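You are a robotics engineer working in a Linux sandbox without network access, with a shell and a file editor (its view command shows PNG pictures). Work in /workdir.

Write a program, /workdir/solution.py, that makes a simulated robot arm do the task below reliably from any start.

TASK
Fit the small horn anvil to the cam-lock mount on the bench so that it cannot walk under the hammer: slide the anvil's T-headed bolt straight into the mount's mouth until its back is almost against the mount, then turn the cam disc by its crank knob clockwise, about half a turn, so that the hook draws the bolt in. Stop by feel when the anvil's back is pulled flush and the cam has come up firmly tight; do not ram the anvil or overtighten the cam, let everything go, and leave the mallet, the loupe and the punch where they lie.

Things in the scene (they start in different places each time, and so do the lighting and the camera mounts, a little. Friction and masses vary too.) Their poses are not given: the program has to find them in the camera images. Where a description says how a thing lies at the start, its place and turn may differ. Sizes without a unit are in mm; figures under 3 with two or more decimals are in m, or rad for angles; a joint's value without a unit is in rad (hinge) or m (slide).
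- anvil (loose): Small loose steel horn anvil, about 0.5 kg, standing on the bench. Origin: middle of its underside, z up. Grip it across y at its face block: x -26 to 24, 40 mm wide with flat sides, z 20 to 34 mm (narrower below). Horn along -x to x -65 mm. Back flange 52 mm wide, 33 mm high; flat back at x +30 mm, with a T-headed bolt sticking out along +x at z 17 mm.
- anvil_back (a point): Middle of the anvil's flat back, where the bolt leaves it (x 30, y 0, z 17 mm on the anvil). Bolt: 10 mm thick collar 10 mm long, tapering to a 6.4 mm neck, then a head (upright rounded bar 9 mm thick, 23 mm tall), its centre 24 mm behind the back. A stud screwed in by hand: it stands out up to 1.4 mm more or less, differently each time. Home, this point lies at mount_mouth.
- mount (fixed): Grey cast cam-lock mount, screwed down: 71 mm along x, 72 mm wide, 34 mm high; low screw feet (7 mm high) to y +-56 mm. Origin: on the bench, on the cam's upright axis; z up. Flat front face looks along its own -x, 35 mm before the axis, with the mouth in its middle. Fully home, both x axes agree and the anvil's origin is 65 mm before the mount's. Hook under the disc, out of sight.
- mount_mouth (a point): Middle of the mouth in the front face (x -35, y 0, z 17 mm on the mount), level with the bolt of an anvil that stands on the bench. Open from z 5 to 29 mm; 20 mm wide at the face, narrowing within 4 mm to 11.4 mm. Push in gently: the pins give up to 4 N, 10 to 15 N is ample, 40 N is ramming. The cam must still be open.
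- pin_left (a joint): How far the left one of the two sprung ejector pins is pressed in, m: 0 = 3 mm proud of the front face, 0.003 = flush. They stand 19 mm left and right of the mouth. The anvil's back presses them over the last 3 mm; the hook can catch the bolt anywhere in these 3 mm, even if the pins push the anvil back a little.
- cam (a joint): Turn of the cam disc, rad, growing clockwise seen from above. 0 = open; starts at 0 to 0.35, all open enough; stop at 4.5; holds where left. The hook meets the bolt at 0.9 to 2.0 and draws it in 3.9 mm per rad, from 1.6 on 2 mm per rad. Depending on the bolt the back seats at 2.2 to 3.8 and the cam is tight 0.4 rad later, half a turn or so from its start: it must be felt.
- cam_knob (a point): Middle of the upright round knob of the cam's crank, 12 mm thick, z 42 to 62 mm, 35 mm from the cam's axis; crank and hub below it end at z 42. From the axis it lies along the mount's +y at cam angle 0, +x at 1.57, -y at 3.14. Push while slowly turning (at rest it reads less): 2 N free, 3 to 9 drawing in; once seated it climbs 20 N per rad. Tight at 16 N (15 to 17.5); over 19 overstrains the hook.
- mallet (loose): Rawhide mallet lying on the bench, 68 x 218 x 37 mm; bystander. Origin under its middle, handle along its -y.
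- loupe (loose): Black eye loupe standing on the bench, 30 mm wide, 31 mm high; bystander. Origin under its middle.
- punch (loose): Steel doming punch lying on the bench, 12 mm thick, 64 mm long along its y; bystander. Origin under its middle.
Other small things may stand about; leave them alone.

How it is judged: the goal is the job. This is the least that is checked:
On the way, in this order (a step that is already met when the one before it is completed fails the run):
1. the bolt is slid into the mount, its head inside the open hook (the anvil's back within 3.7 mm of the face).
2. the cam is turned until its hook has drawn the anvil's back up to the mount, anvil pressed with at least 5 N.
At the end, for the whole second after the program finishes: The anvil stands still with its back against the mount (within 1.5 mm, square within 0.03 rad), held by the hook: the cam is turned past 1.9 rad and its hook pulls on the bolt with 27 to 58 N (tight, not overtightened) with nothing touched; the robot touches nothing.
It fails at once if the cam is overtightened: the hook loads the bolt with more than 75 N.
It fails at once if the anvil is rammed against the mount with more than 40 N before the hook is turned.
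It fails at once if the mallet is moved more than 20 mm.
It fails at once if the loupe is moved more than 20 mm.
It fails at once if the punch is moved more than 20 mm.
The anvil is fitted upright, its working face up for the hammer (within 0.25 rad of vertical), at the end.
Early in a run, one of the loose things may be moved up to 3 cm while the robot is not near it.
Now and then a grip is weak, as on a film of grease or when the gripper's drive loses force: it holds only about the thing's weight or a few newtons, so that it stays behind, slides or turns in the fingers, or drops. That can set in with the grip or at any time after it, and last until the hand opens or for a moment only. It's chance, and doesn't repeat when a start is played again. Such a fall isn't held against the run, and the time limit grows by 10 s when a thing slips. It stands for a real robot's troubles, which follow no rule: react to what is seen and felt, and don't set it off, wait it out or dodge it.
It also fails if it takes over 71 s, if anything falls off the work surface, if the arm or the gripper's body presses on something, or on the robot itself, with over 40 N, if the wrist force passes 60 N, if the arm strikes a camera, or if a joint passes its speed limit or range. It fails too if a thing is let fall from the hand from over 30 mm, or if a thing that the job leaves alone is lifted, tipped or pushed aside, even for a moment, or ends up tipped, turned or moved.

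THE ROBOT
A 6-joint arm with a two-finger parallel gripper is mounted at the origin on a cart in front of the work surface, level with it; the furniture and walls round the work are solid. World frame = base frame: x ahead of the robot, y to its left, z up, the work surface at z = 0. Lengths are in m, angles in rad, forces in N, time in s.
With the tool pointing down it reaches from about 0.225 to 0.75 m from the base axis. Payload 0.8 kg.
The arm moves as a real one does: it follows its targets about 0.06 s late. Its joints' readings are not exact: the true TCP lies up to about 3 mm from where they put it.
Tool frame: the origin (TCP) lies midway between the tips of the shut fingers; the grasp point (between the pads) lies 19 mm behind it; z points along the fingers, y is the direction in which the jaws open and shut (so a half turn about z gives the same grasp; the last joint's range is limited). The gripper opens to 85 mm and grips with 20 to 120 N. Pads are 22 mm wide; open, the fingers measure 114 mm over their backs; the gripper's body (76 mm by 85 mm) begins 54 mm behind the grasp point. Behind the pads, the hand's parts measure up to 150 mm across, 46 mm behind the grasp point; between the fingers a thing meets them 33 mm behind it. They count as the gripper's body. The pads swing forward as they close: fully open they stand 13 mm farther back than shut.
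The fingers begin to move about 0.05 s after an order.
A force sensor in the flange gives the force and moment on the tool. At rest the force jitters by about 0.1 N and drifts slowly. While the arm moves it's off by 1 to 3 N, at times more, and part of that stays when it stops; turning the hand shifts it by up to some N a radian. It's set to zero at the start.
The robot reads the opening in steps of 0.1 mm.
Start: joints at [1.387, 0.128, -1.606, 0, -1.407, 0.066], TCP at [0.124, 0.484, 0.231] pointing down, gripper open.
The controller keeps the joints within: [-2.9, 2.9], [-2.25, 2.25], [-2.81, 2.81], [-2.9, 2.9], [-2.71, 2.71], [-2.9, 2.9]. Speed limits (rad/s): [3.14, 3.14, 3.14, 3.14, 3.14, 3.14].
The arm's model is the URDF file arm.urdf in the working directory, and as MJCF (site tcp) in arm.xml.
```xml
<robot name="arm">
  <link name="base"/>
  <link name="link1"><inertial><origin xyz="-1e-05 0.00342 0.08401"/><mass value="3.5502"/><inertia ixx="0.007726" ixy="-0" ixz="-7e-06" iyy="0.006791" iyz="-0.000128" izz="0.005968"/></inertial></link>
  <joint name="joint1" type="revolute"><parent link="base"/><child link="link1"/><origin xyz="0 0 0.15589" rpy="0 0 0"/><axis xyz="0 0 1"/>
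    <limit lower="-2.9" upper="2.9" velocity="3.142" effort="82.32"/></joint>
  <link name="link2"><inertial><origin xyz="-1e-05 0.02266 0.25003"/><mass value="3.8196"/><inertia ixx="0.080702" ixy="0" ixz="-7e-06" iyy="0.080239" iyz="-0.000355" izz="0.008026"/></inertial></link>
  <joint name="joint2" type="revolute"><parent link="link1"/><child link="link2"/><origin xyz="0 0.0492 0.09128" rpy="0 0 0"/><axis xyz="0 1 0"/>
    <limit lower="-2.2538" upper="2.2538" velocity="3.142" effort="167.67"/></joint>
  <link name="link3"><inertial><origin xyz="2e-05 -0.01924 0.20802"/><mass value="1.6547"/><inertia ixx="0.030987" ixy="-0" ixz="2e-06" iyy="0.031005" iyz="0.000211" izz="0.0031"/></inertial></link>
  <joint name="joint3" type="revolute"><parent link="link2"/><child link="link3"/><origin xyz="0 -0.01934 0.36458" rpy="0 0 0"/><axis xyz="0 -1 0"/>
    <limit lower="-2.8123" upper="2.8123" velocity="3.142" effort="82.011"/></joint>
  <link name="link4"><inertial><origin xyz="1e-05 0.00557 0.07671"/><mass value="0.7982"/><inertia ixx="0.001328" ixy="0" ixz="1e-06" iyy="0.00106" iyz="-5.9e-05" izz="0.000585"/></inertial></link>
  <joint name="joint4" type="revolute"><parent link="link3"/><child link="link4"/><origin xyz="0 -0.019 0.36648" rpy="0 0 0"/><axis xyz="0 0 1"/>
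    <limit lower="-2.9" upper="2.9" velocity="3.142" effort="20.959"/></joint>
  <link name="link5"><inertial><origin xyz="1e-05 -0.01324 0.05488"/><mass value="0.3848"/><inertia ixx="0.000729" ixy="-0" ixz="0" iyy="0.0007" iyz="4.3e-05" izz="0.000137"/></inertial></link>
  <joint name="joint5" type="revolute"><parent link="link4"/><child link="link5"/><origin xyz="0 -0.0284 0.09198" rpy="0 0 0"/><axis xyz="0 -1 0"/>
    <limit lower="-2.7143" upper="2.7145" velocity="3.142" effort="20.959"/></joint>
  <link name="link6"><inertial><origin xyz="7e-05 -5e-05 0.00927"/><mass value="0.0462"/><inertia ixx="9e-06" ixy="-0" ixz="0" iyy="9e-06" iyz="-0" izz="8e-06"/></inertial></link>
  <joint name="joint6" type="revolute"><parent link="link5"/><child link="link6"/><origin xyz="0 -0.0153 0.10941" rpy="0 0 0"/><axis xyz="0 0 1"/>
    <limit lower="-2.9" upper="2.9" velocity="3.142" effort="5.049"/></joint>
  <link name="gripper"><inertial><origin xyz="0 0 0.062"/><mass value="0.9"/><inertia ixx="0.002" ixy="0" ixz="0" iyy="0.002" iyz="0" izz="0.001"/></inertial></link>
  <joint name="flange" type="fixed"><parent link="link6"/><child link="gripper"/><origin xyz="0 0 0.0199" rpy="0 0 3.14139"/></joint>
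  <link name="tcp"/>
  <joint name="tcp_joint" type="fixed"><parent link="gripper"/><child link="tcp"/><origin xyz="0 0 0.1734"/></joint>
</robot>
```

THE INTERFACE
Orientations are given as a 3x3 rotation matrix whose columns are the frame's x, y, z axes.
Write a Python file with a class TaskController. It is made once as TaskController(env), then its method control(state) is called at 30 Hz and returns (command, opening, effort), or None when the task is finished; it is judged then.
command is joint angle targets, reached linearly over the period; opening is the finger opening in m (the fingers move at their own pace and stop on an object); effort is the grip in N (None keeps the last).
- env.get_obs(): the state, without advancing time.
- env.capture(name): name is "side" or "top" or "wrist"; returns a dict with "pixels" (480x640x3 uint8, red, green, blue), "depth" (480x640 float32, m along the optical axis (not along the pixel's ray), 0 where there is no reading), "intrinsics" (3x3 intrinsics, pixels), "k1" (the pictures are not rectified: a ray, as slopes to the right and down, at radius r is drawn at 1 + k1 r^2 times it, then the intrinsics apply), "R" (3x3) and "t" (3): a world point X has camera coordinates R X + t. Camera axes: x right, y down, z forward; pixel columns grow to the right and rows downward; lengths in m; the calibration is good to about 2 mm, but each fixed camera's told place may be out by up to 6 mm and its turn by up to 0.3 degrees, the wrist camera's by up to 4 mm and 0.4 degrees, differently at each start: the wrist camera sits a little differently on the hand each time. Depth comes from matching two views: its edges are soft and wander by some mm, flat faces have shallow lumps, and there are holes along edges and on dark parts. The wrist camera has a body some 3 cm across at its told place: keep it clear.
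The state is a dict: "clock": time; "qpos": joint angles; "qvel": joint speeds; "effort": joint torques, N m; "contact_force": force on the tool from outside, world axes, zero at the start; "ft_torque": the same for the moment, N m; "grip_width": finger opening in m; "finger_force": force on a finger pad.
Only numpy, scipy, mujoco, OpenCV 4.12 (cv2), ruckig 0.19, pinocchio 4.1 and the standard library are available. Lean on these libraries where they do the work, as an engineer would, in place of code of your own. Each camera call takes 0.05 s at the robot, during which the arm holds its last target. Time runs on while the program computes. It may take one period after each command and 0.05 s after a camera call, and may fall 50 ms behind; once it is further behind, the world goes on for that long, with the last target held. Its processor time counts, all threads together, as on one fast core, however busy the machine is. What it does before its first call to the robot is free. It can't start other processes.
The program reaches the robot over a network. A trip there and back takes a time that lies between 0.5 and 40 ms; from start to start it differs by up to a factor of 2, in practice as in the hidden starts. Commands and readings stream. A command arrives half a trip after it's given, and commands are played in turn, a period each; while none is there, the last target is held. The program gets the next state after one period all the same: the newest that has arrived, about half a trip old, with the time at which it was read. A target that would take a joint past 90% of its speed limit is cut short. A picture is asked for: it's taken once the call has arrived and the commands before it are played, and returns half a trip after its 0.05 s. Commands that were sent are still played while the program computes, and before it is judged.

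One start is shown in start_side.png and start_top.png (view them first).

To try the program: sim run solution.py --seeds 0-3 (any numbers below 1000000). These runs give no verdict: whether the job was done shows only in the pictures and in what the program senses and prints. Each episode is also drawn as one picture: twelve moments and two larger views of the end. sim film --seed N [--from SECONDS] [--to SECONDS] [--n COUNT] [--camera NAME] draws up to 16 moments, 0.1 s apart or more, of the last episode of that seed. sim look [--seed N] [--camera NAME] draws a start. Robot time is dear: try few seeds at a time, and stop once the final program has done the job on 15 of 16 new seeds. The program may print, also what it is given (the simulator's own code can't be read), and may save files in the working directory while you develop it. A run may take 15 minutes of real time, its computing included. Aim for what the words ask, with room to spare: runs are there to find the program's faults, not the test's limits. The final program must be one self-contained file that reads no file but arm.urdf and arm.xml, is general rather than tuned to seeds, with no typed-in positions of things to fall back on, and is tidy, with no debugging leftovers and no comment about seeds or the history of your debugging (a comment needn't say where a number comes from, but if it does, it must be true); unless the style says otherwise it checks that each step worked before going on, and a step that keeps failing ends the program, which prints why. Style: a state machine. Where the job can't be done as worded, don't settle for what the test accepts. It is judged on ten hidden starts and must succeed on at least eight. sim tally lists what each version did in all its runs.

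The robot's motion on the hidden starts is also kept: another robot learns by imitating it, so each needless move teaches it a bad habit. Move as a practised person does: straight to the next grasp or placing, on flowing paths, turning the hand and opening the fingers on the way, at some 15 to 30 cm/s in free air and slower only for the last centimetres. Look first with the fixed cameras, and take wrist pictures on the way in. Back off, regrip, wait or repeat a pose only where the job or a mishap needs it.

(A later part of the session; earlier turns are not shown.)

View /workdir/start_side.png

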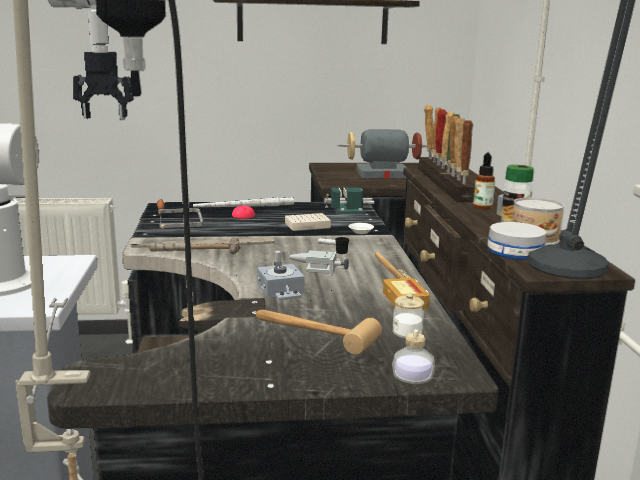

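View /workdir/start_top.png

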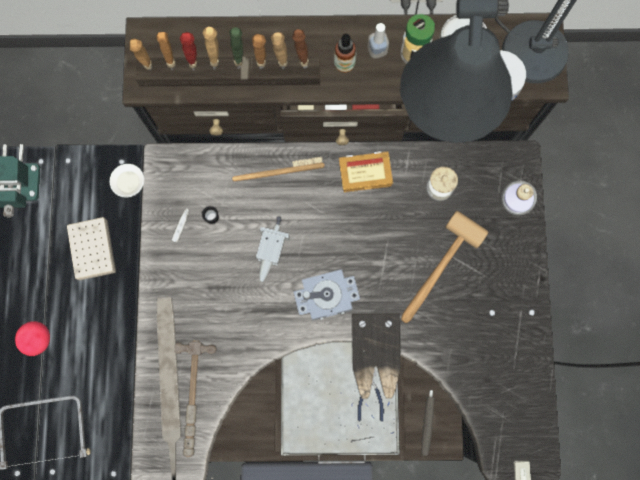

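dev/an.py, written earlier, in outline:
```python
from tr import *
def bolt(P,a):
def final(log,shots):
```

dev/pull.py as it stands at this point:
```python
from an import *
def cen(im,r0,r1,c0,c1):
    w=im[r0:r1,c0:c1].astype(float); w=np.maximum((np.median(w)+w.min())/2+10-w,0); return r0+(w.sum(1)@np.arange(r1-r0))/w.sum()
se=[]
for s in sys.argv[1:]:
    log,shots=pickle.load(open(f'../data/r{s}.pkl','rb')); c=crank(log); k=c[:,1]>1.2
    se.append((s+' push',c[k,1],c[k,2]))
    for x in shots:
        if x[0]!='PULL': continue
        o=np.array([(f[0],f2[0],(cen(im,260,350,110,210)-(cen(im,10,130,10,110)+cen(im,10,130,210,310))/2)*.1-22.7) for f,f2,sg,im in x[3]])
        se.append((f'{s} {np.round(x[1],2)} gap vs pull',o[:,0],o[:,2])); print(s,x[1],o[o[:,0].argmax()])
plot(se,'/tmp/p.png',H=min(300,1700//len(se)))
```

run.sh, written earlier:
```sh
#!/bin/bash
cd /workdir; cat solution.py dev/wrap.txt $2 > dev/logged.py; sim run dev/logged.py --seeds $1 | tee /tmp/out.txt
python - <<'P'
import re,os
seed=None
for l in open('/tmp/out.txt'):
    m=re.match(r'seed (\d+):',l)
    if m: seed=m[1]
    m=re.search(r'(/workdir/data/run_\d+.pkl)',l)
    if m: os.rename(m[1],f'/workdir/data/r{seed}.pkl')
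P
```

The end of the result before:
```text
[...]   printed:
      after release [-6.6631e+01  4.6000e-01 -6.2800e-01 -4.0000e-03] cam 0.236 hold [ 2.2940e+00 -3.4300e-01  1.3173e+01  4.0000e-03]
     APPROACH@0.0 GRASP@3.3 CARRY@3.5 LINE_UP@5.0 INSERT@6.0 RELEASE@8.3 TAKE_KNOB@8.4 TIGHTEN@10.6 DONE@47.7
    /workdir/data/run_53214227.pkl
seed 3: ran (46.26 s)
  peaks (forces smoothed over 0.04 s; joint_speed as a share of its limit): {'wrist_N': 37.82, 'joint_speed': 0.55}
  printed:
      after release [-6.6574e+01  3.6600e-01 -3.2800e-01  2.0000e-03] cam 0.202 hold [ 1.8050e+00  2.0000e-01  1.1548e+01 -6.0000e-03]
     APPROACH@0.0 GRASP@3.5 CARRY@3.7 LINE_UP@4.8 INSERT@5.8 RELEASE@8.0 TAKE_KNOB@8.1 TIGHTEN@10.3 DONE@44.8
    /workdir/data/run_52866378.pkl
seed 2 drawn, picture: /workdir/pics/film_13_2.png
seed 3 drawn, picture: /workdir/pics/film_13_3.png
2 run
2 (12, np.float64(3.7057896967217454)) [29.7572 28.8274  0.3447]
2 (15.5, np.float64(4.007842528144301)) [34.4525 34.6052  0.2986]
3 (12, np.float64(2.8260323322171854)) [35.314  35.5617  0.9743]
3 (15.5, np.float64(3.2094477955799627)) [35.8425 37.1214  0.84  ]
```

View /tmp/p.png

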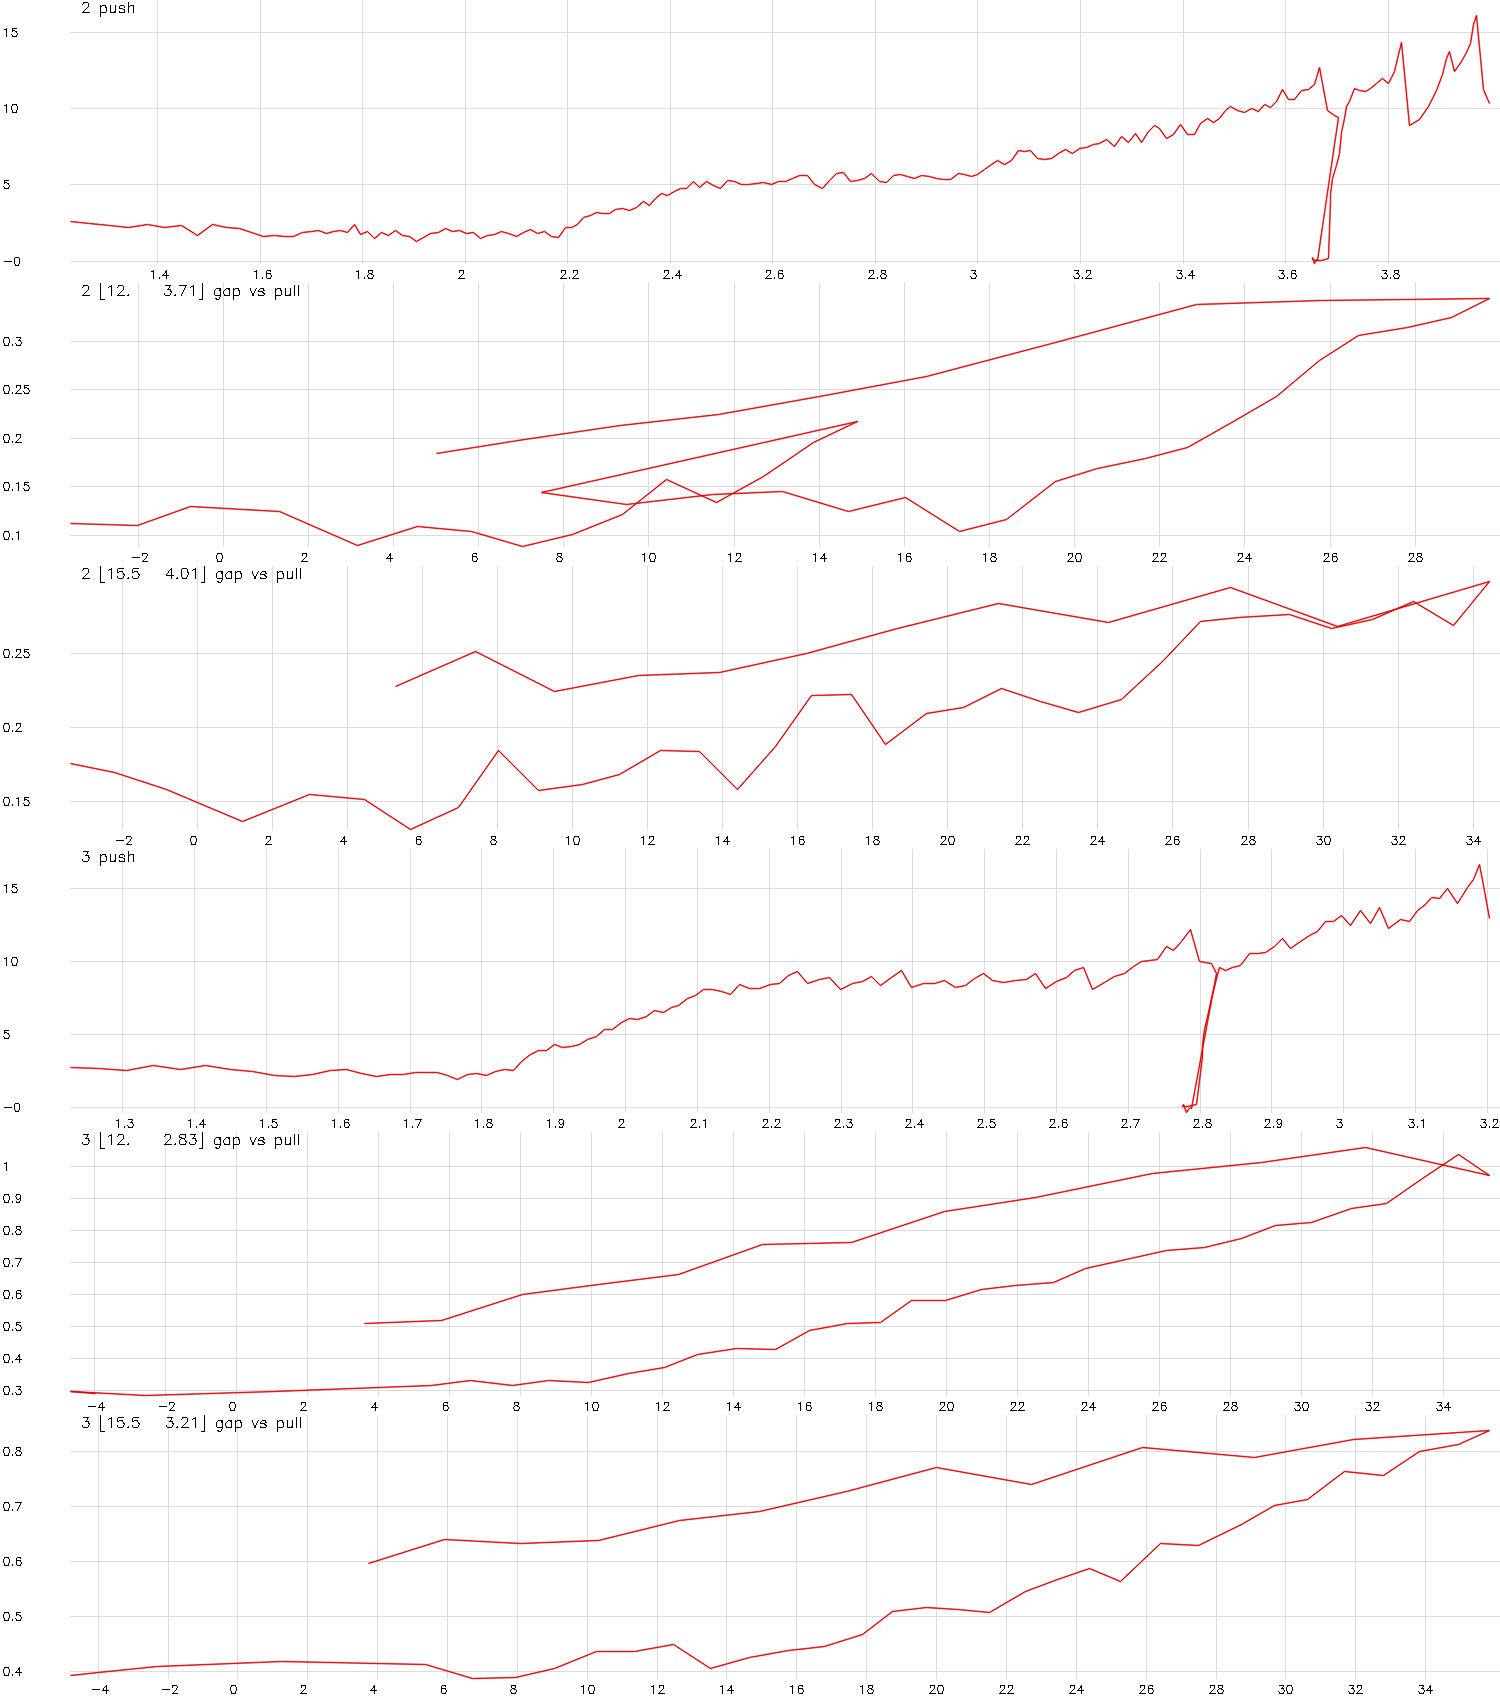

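```bash
cd /workdir; cat > dev/pull.txt <<'E'
def _solve(self, pose, joints):
    wanted = Rotation.from_rotvec(getattr(self,'corr',np.zeros(3))).as_matrix() @ (turn(pose[3]) * [1, -1, -1])
    jacobian = np.zeros((6, 6))
    for _ in range(3):
        position, rotation = self.frame(joints)
        mujoco.mj_comPos(self.model, self.data)
        mujoco.mj_jacSite(self.model, self.data, jacobian[:3], jacobian[3:], self.site)
        error = np.r_[pose[:3] - position, Rotation.from_matrix(wanted @ rotation.T).as_rotvec()]
        joints = joints + np.linalg.solve(jacobian.T @ jacobian + 1e-6 * np.eye(6), jacobian.T @ error)
    return joints
Arm.solve=_solve
def _side(self):
    g=np.stack(np.meshgrid(np.arange(-.08,.11,.0005),[-.0],np.arange(.055,-.02,-.0005)),-1)[0].transpose(1,0,2)
    return Picture(self.env.env.capture('side')).sample(place(compose(self.mount,[HOME_X,0,0,0]),g))[0].mean(2).astype(np.float16)
def _pulltest(self, tag):
    st=self.state; self.state=State.LEAVE
    yield from self._open(OPEN_FOR_KNOB)
    self.motion.to(raised(self.motion.goal, CLEAR_Z), 0.2); yield from self._move(.2)
    g=compose(self.mount,[HOME_X,0.0007,0,0]); g=raised(compose(g,GRASP),GRASP[2])
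    self.motion.to(raised(g,CLEAR_Z),.2); yield from self._move(); self.opening=.056
    self.motion.to(g,.15); yield from self._move()
    for i in range(5): yield
    z=self._wrench(4); self.opening=0
    for i in range(10): yield
    R0=self.arm.frame(self.obs['qpos'])[1]; self.arm.corr=np.zeros(3)
    ax=turn(self.mount[3]); rec=[]; X=place(self.mount,grid(np.arange(-.1,.04,.0002),np.arange(-.04,.04,.0002),TOP))
    sgn=-1
    for i in range(260):
        f=self._force(z,.013,self.mount[3])
        e=Rotation.from_matrix(R0@self.arm.frame(self.obs['qpos'])[1].T).as_rotvec(); self.arm.corr+=.15*e
        if i%3==0:
            im=_side(self); o=self.env.get_obs(); rec.append((np.r_[-(o['ft_torque'][1]-z[4]),o['ft_torque'][0]-z[3],0]@ax/.16,(o['contact_force']-z[:3])@ax,sgn,im,e))
        if f[0]>47 or np.linalg.norm(self.wrenches[-1][:3])>50 or i>130: sgn=1
        if sgn>0 and f[0]<2: break
        self.motion.shift(np.r_[ax@[sgn*(.004 if sgn<0 else .007),.0006*np.clip(f[1],-10,10),.0006*np.clip(f[2],-10,10)]*DT,0]); yield
    self.shots.append(('PULL',tag,self.obs['clock'],rec))
    yield from self._open(.056)
    self.arm.corr=np.zeros(3)
    self.motion.to(raised(self.motion.goal, CLEAR_Z), 0.2); yield from self._move(.2)
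    self.state=st
def _tighten(self):
    self.unloaded = self._wrench(6); nxt=1.3
    for n,lim in enumerate(LIMITS):
        rate, angle, push = 0.0, self.cam, 0.0
        while push < lim and angle<4.35:
            rate = min(rate + 3.0 * DT, np.interp(angle, [1.2, 1.7], [1.2, 0.5]))
            angle, push = yield from self._crank(rate)
            if angle>nxt and n==0: nxt+=.1; self.shots.append(('SIDE',angle,0,_side(self)))
        for i in range(4): angle,_ = yield from self._crank(1e-6)
        yield from _pulltest(self,(lim,angle))
        if n==len(LIMITS)-1 or self.obs['clock']>55: break
        self.state=State.LEAVE
        self.cam=angle; self.opening=OPEN_FOR_KNOB
        self.motion.to(self._crank_pose(self.cam, CLEAR_Z), 0.2); yield from self._move()
        self.motion.to(self._crank_pose(self.cam), 0.1); yield from self._move(); self.opening=CAGE
        for i in range(8): yield
        self.state=State.TIGHTEN; self.unloaded = self._wrench(3)
    return State.DONE
LIMITS=(12,15.5,19)
TaskController._tighten=_tighten
E
dev/run.sh 2-3 dev/pull.txt; cd dev; cat > pull.py <<'E'
from an import *
se=[];ims=[]
def track(ref,im,mask):
    w=np.eye(2,3,dtype=np.float32); _,w=cv2.findTransformECC(ref.astype(np.float32),im.astype(np.float32),w,cv2.MOTION_TRANSLATION,(3,100,1e-7),mask,5); return w[0,2]*.5,-w[1,2]*.5
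for s in sys.argv[1:]:
    log,shots=pickle.load(open(f'../data/r{s}.pkl','rb')); c=crank(log); k=c[:,1]>1.3
    sd=[x for x in shots if x[0]=='SIDE']; ref=sd[-1][3]
    mask=np.zeros(ref.shape,np.uint8); mask[25:85,15:115]=1
    se.append((s+' push',c[k,1],c[k,2])); se.append((s+' x,z',[x[1] for x in sd],[track(ref,x[3],mask) for x in sd]))
    for x in shots:
        if x[0]!='PULL': continue
        o=np.array([(f[0],f2[0],*track(ref,im,mask),e[1]) for f,f2,sg,im,e in x[3]])
        se.append((f'{s} {np.round(x[1],2)} gap, dz vs pull',o[:,0],o[:,2:4]*[-1,1])); print(s,x[1],o[o[:,0].argmax()]); last=x[3][5][3]
    for im in (ref,last):
        im=im.astype(np.uint8).copy(); cv2.rectangle(im,(15,25),(115,85),255); ims.append(cv2.resize(im,None,fx=2,fy=2))
plot(se,'/tmp/p.png',H=min(300,1900//len(se))); cv2.imwrite('/tmp/m.png',np.vstack(ims))
E
python pull.py 2 3
```

View /tmp/p.png

View /tmp/m.png

```text
seed 2: stopped at 71.00 s: out of time (71.0 s)
  peaks (forces smoothed over 0.04 s; joint_speed as a share of its limit): {'wrist_N': 32.93, 'joint_speed': 0.55}
  printed:
      after release [-6.6763e+01  5.0700e-01 -5.7400e-01 -4.0000e-03] cam 0.241 hold [ 2.2940e+00 -3.4300e-01  1.3173e+01  4.0000e-03]
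seed 3: ran (67.51 s)
  peaks (forces smoothed over 0.04 s; joint_speed as a share of its limit): {'wrist_N': 33.22, 'joint_speed': 0.55}
  printed:
      after release [-6.6574e+01  3.6600e-01 -3.2800e-01  2.0000e-03] cam 0.202 hold [ 1.8050e+00  2.0000e-01  1.1548e+01 -6.0000e-03]
     APPROACH@0.0 GRASP@3.5 CARRY@3.7 LINE_UP@4.8 INSERT@5.8 RELEASE@8.0 TAKE_KNOB@8.1 TIGHTEN@10.3 DONE@66.1
    /workdir/data/run_204762818.pkl
seed 2 drawn, picture: /workdir/pics/film_15_2.png
seed 3 drawn, picture: /workdir/pics/film_15_3.png
2 run
Traceback (most recent call last):
  File "/workdir/dev/pull.py", line 7, in <module>
    sd=[x for x in shots if x[0]=='SIDE']; ref=sd[-1][3]
                                               ~~^^^^
IndexError: list index out of range
```

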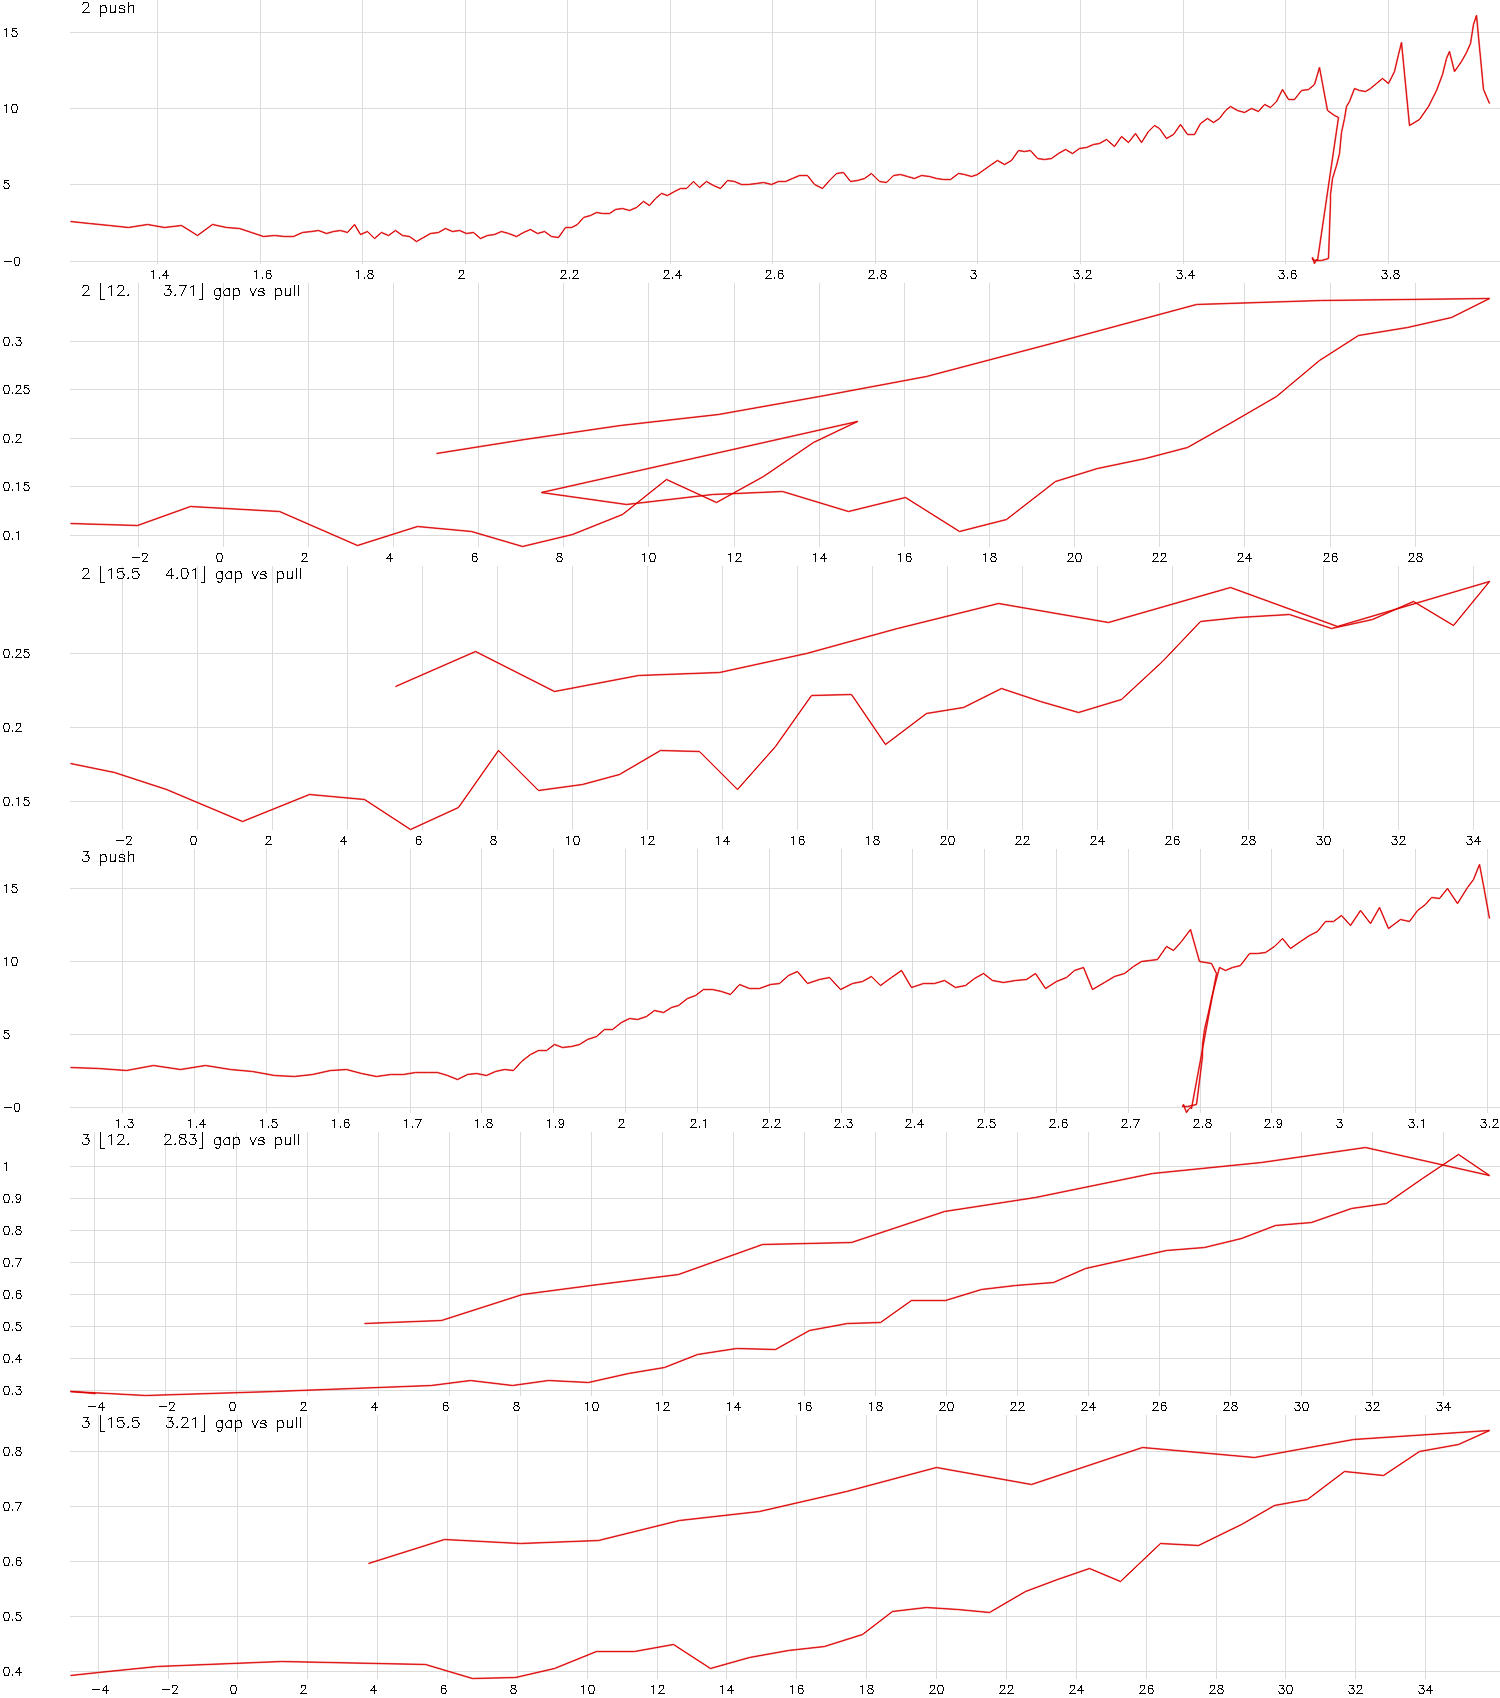

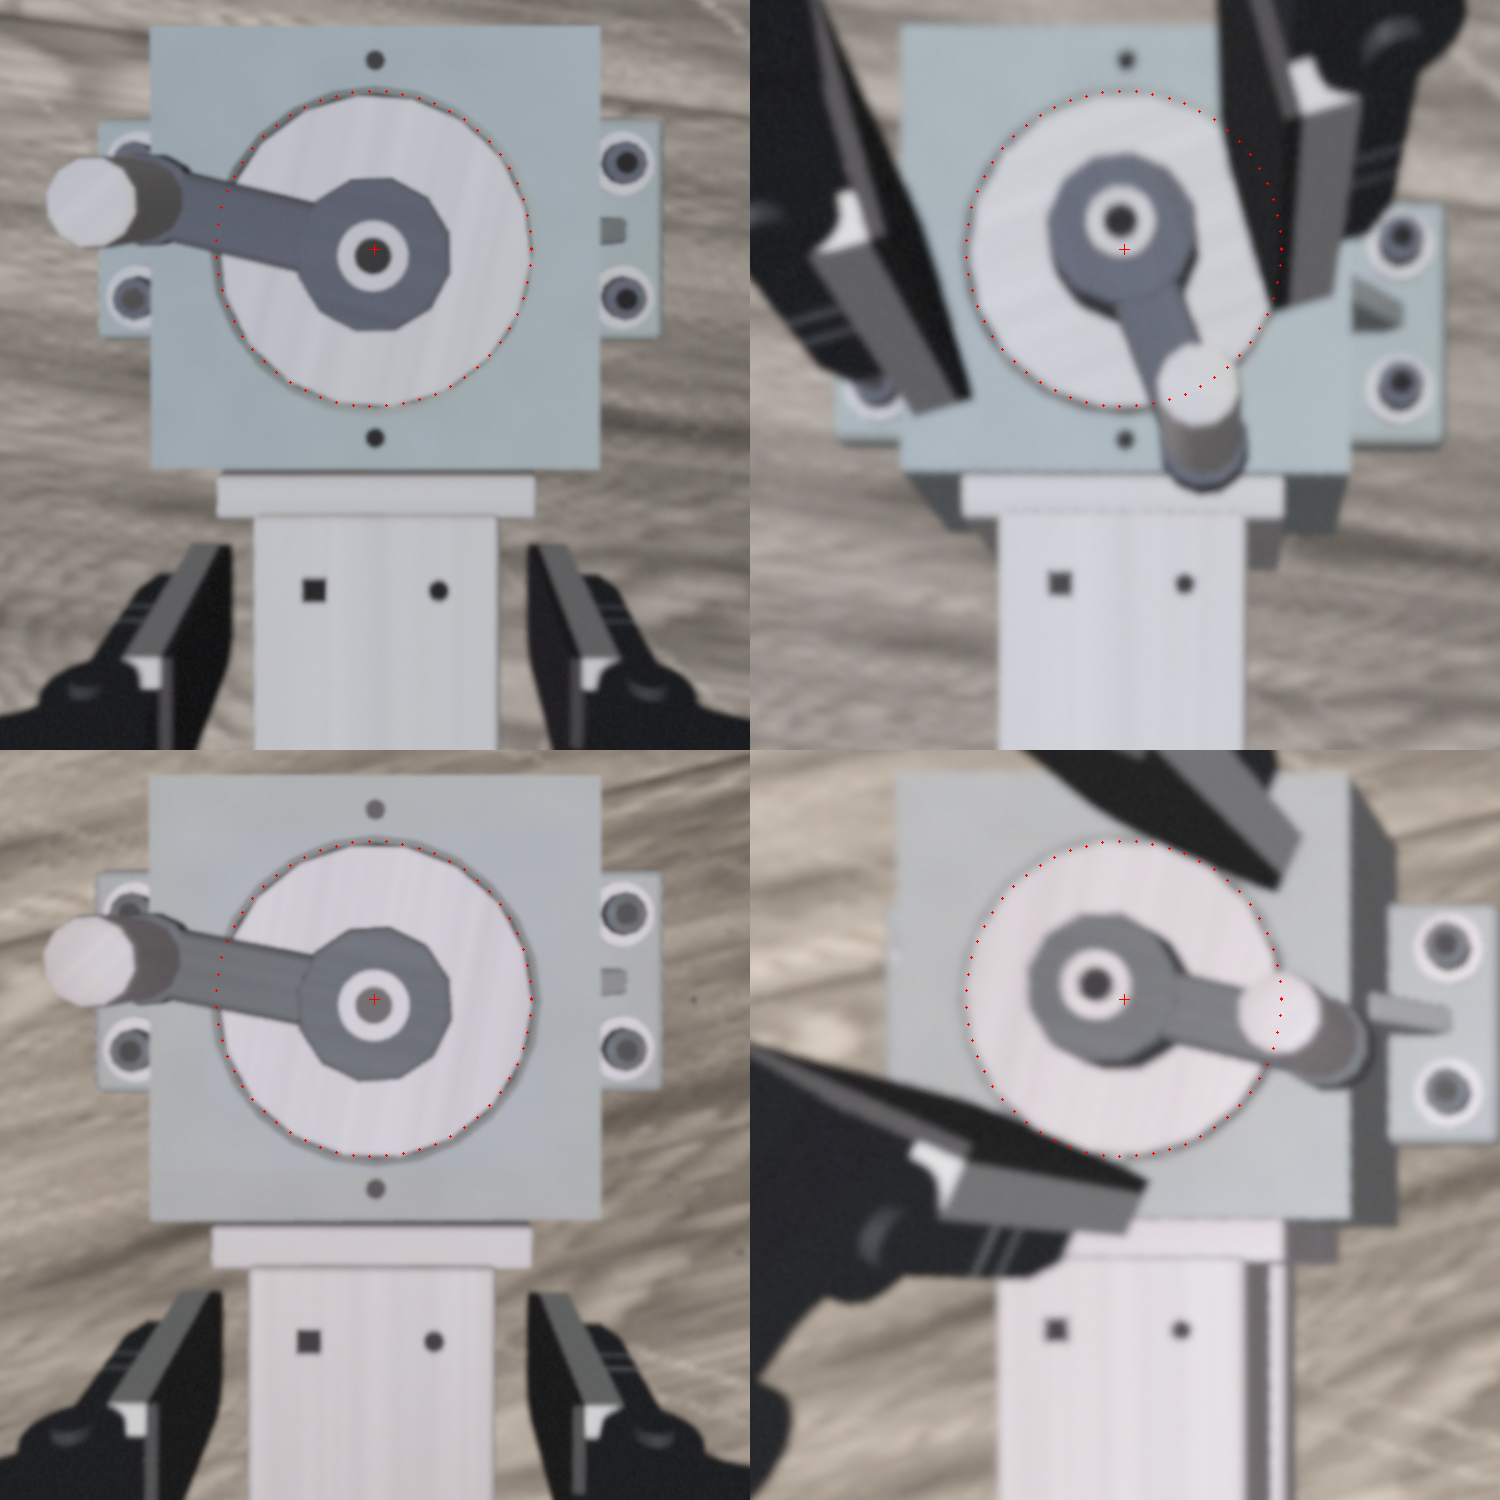

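```bash
cd /workdir/dev; python pull.py 3
```

View /tmp/p.png

View /tmp/m.png

```text
3 (12, np.float64(2.9011028280156297)) [36.6168 33.2497 -0.2816  0.0291  0.0018]
3 (15.5, np.float64(3.1828879024753034)) [36.8975 32.5511 -0.2531  0.0168  0.0021]
3 (19, np.float64(3.474741918929577)) [36.2629 32.6693  0.0126  0.0289  0.0021]
```

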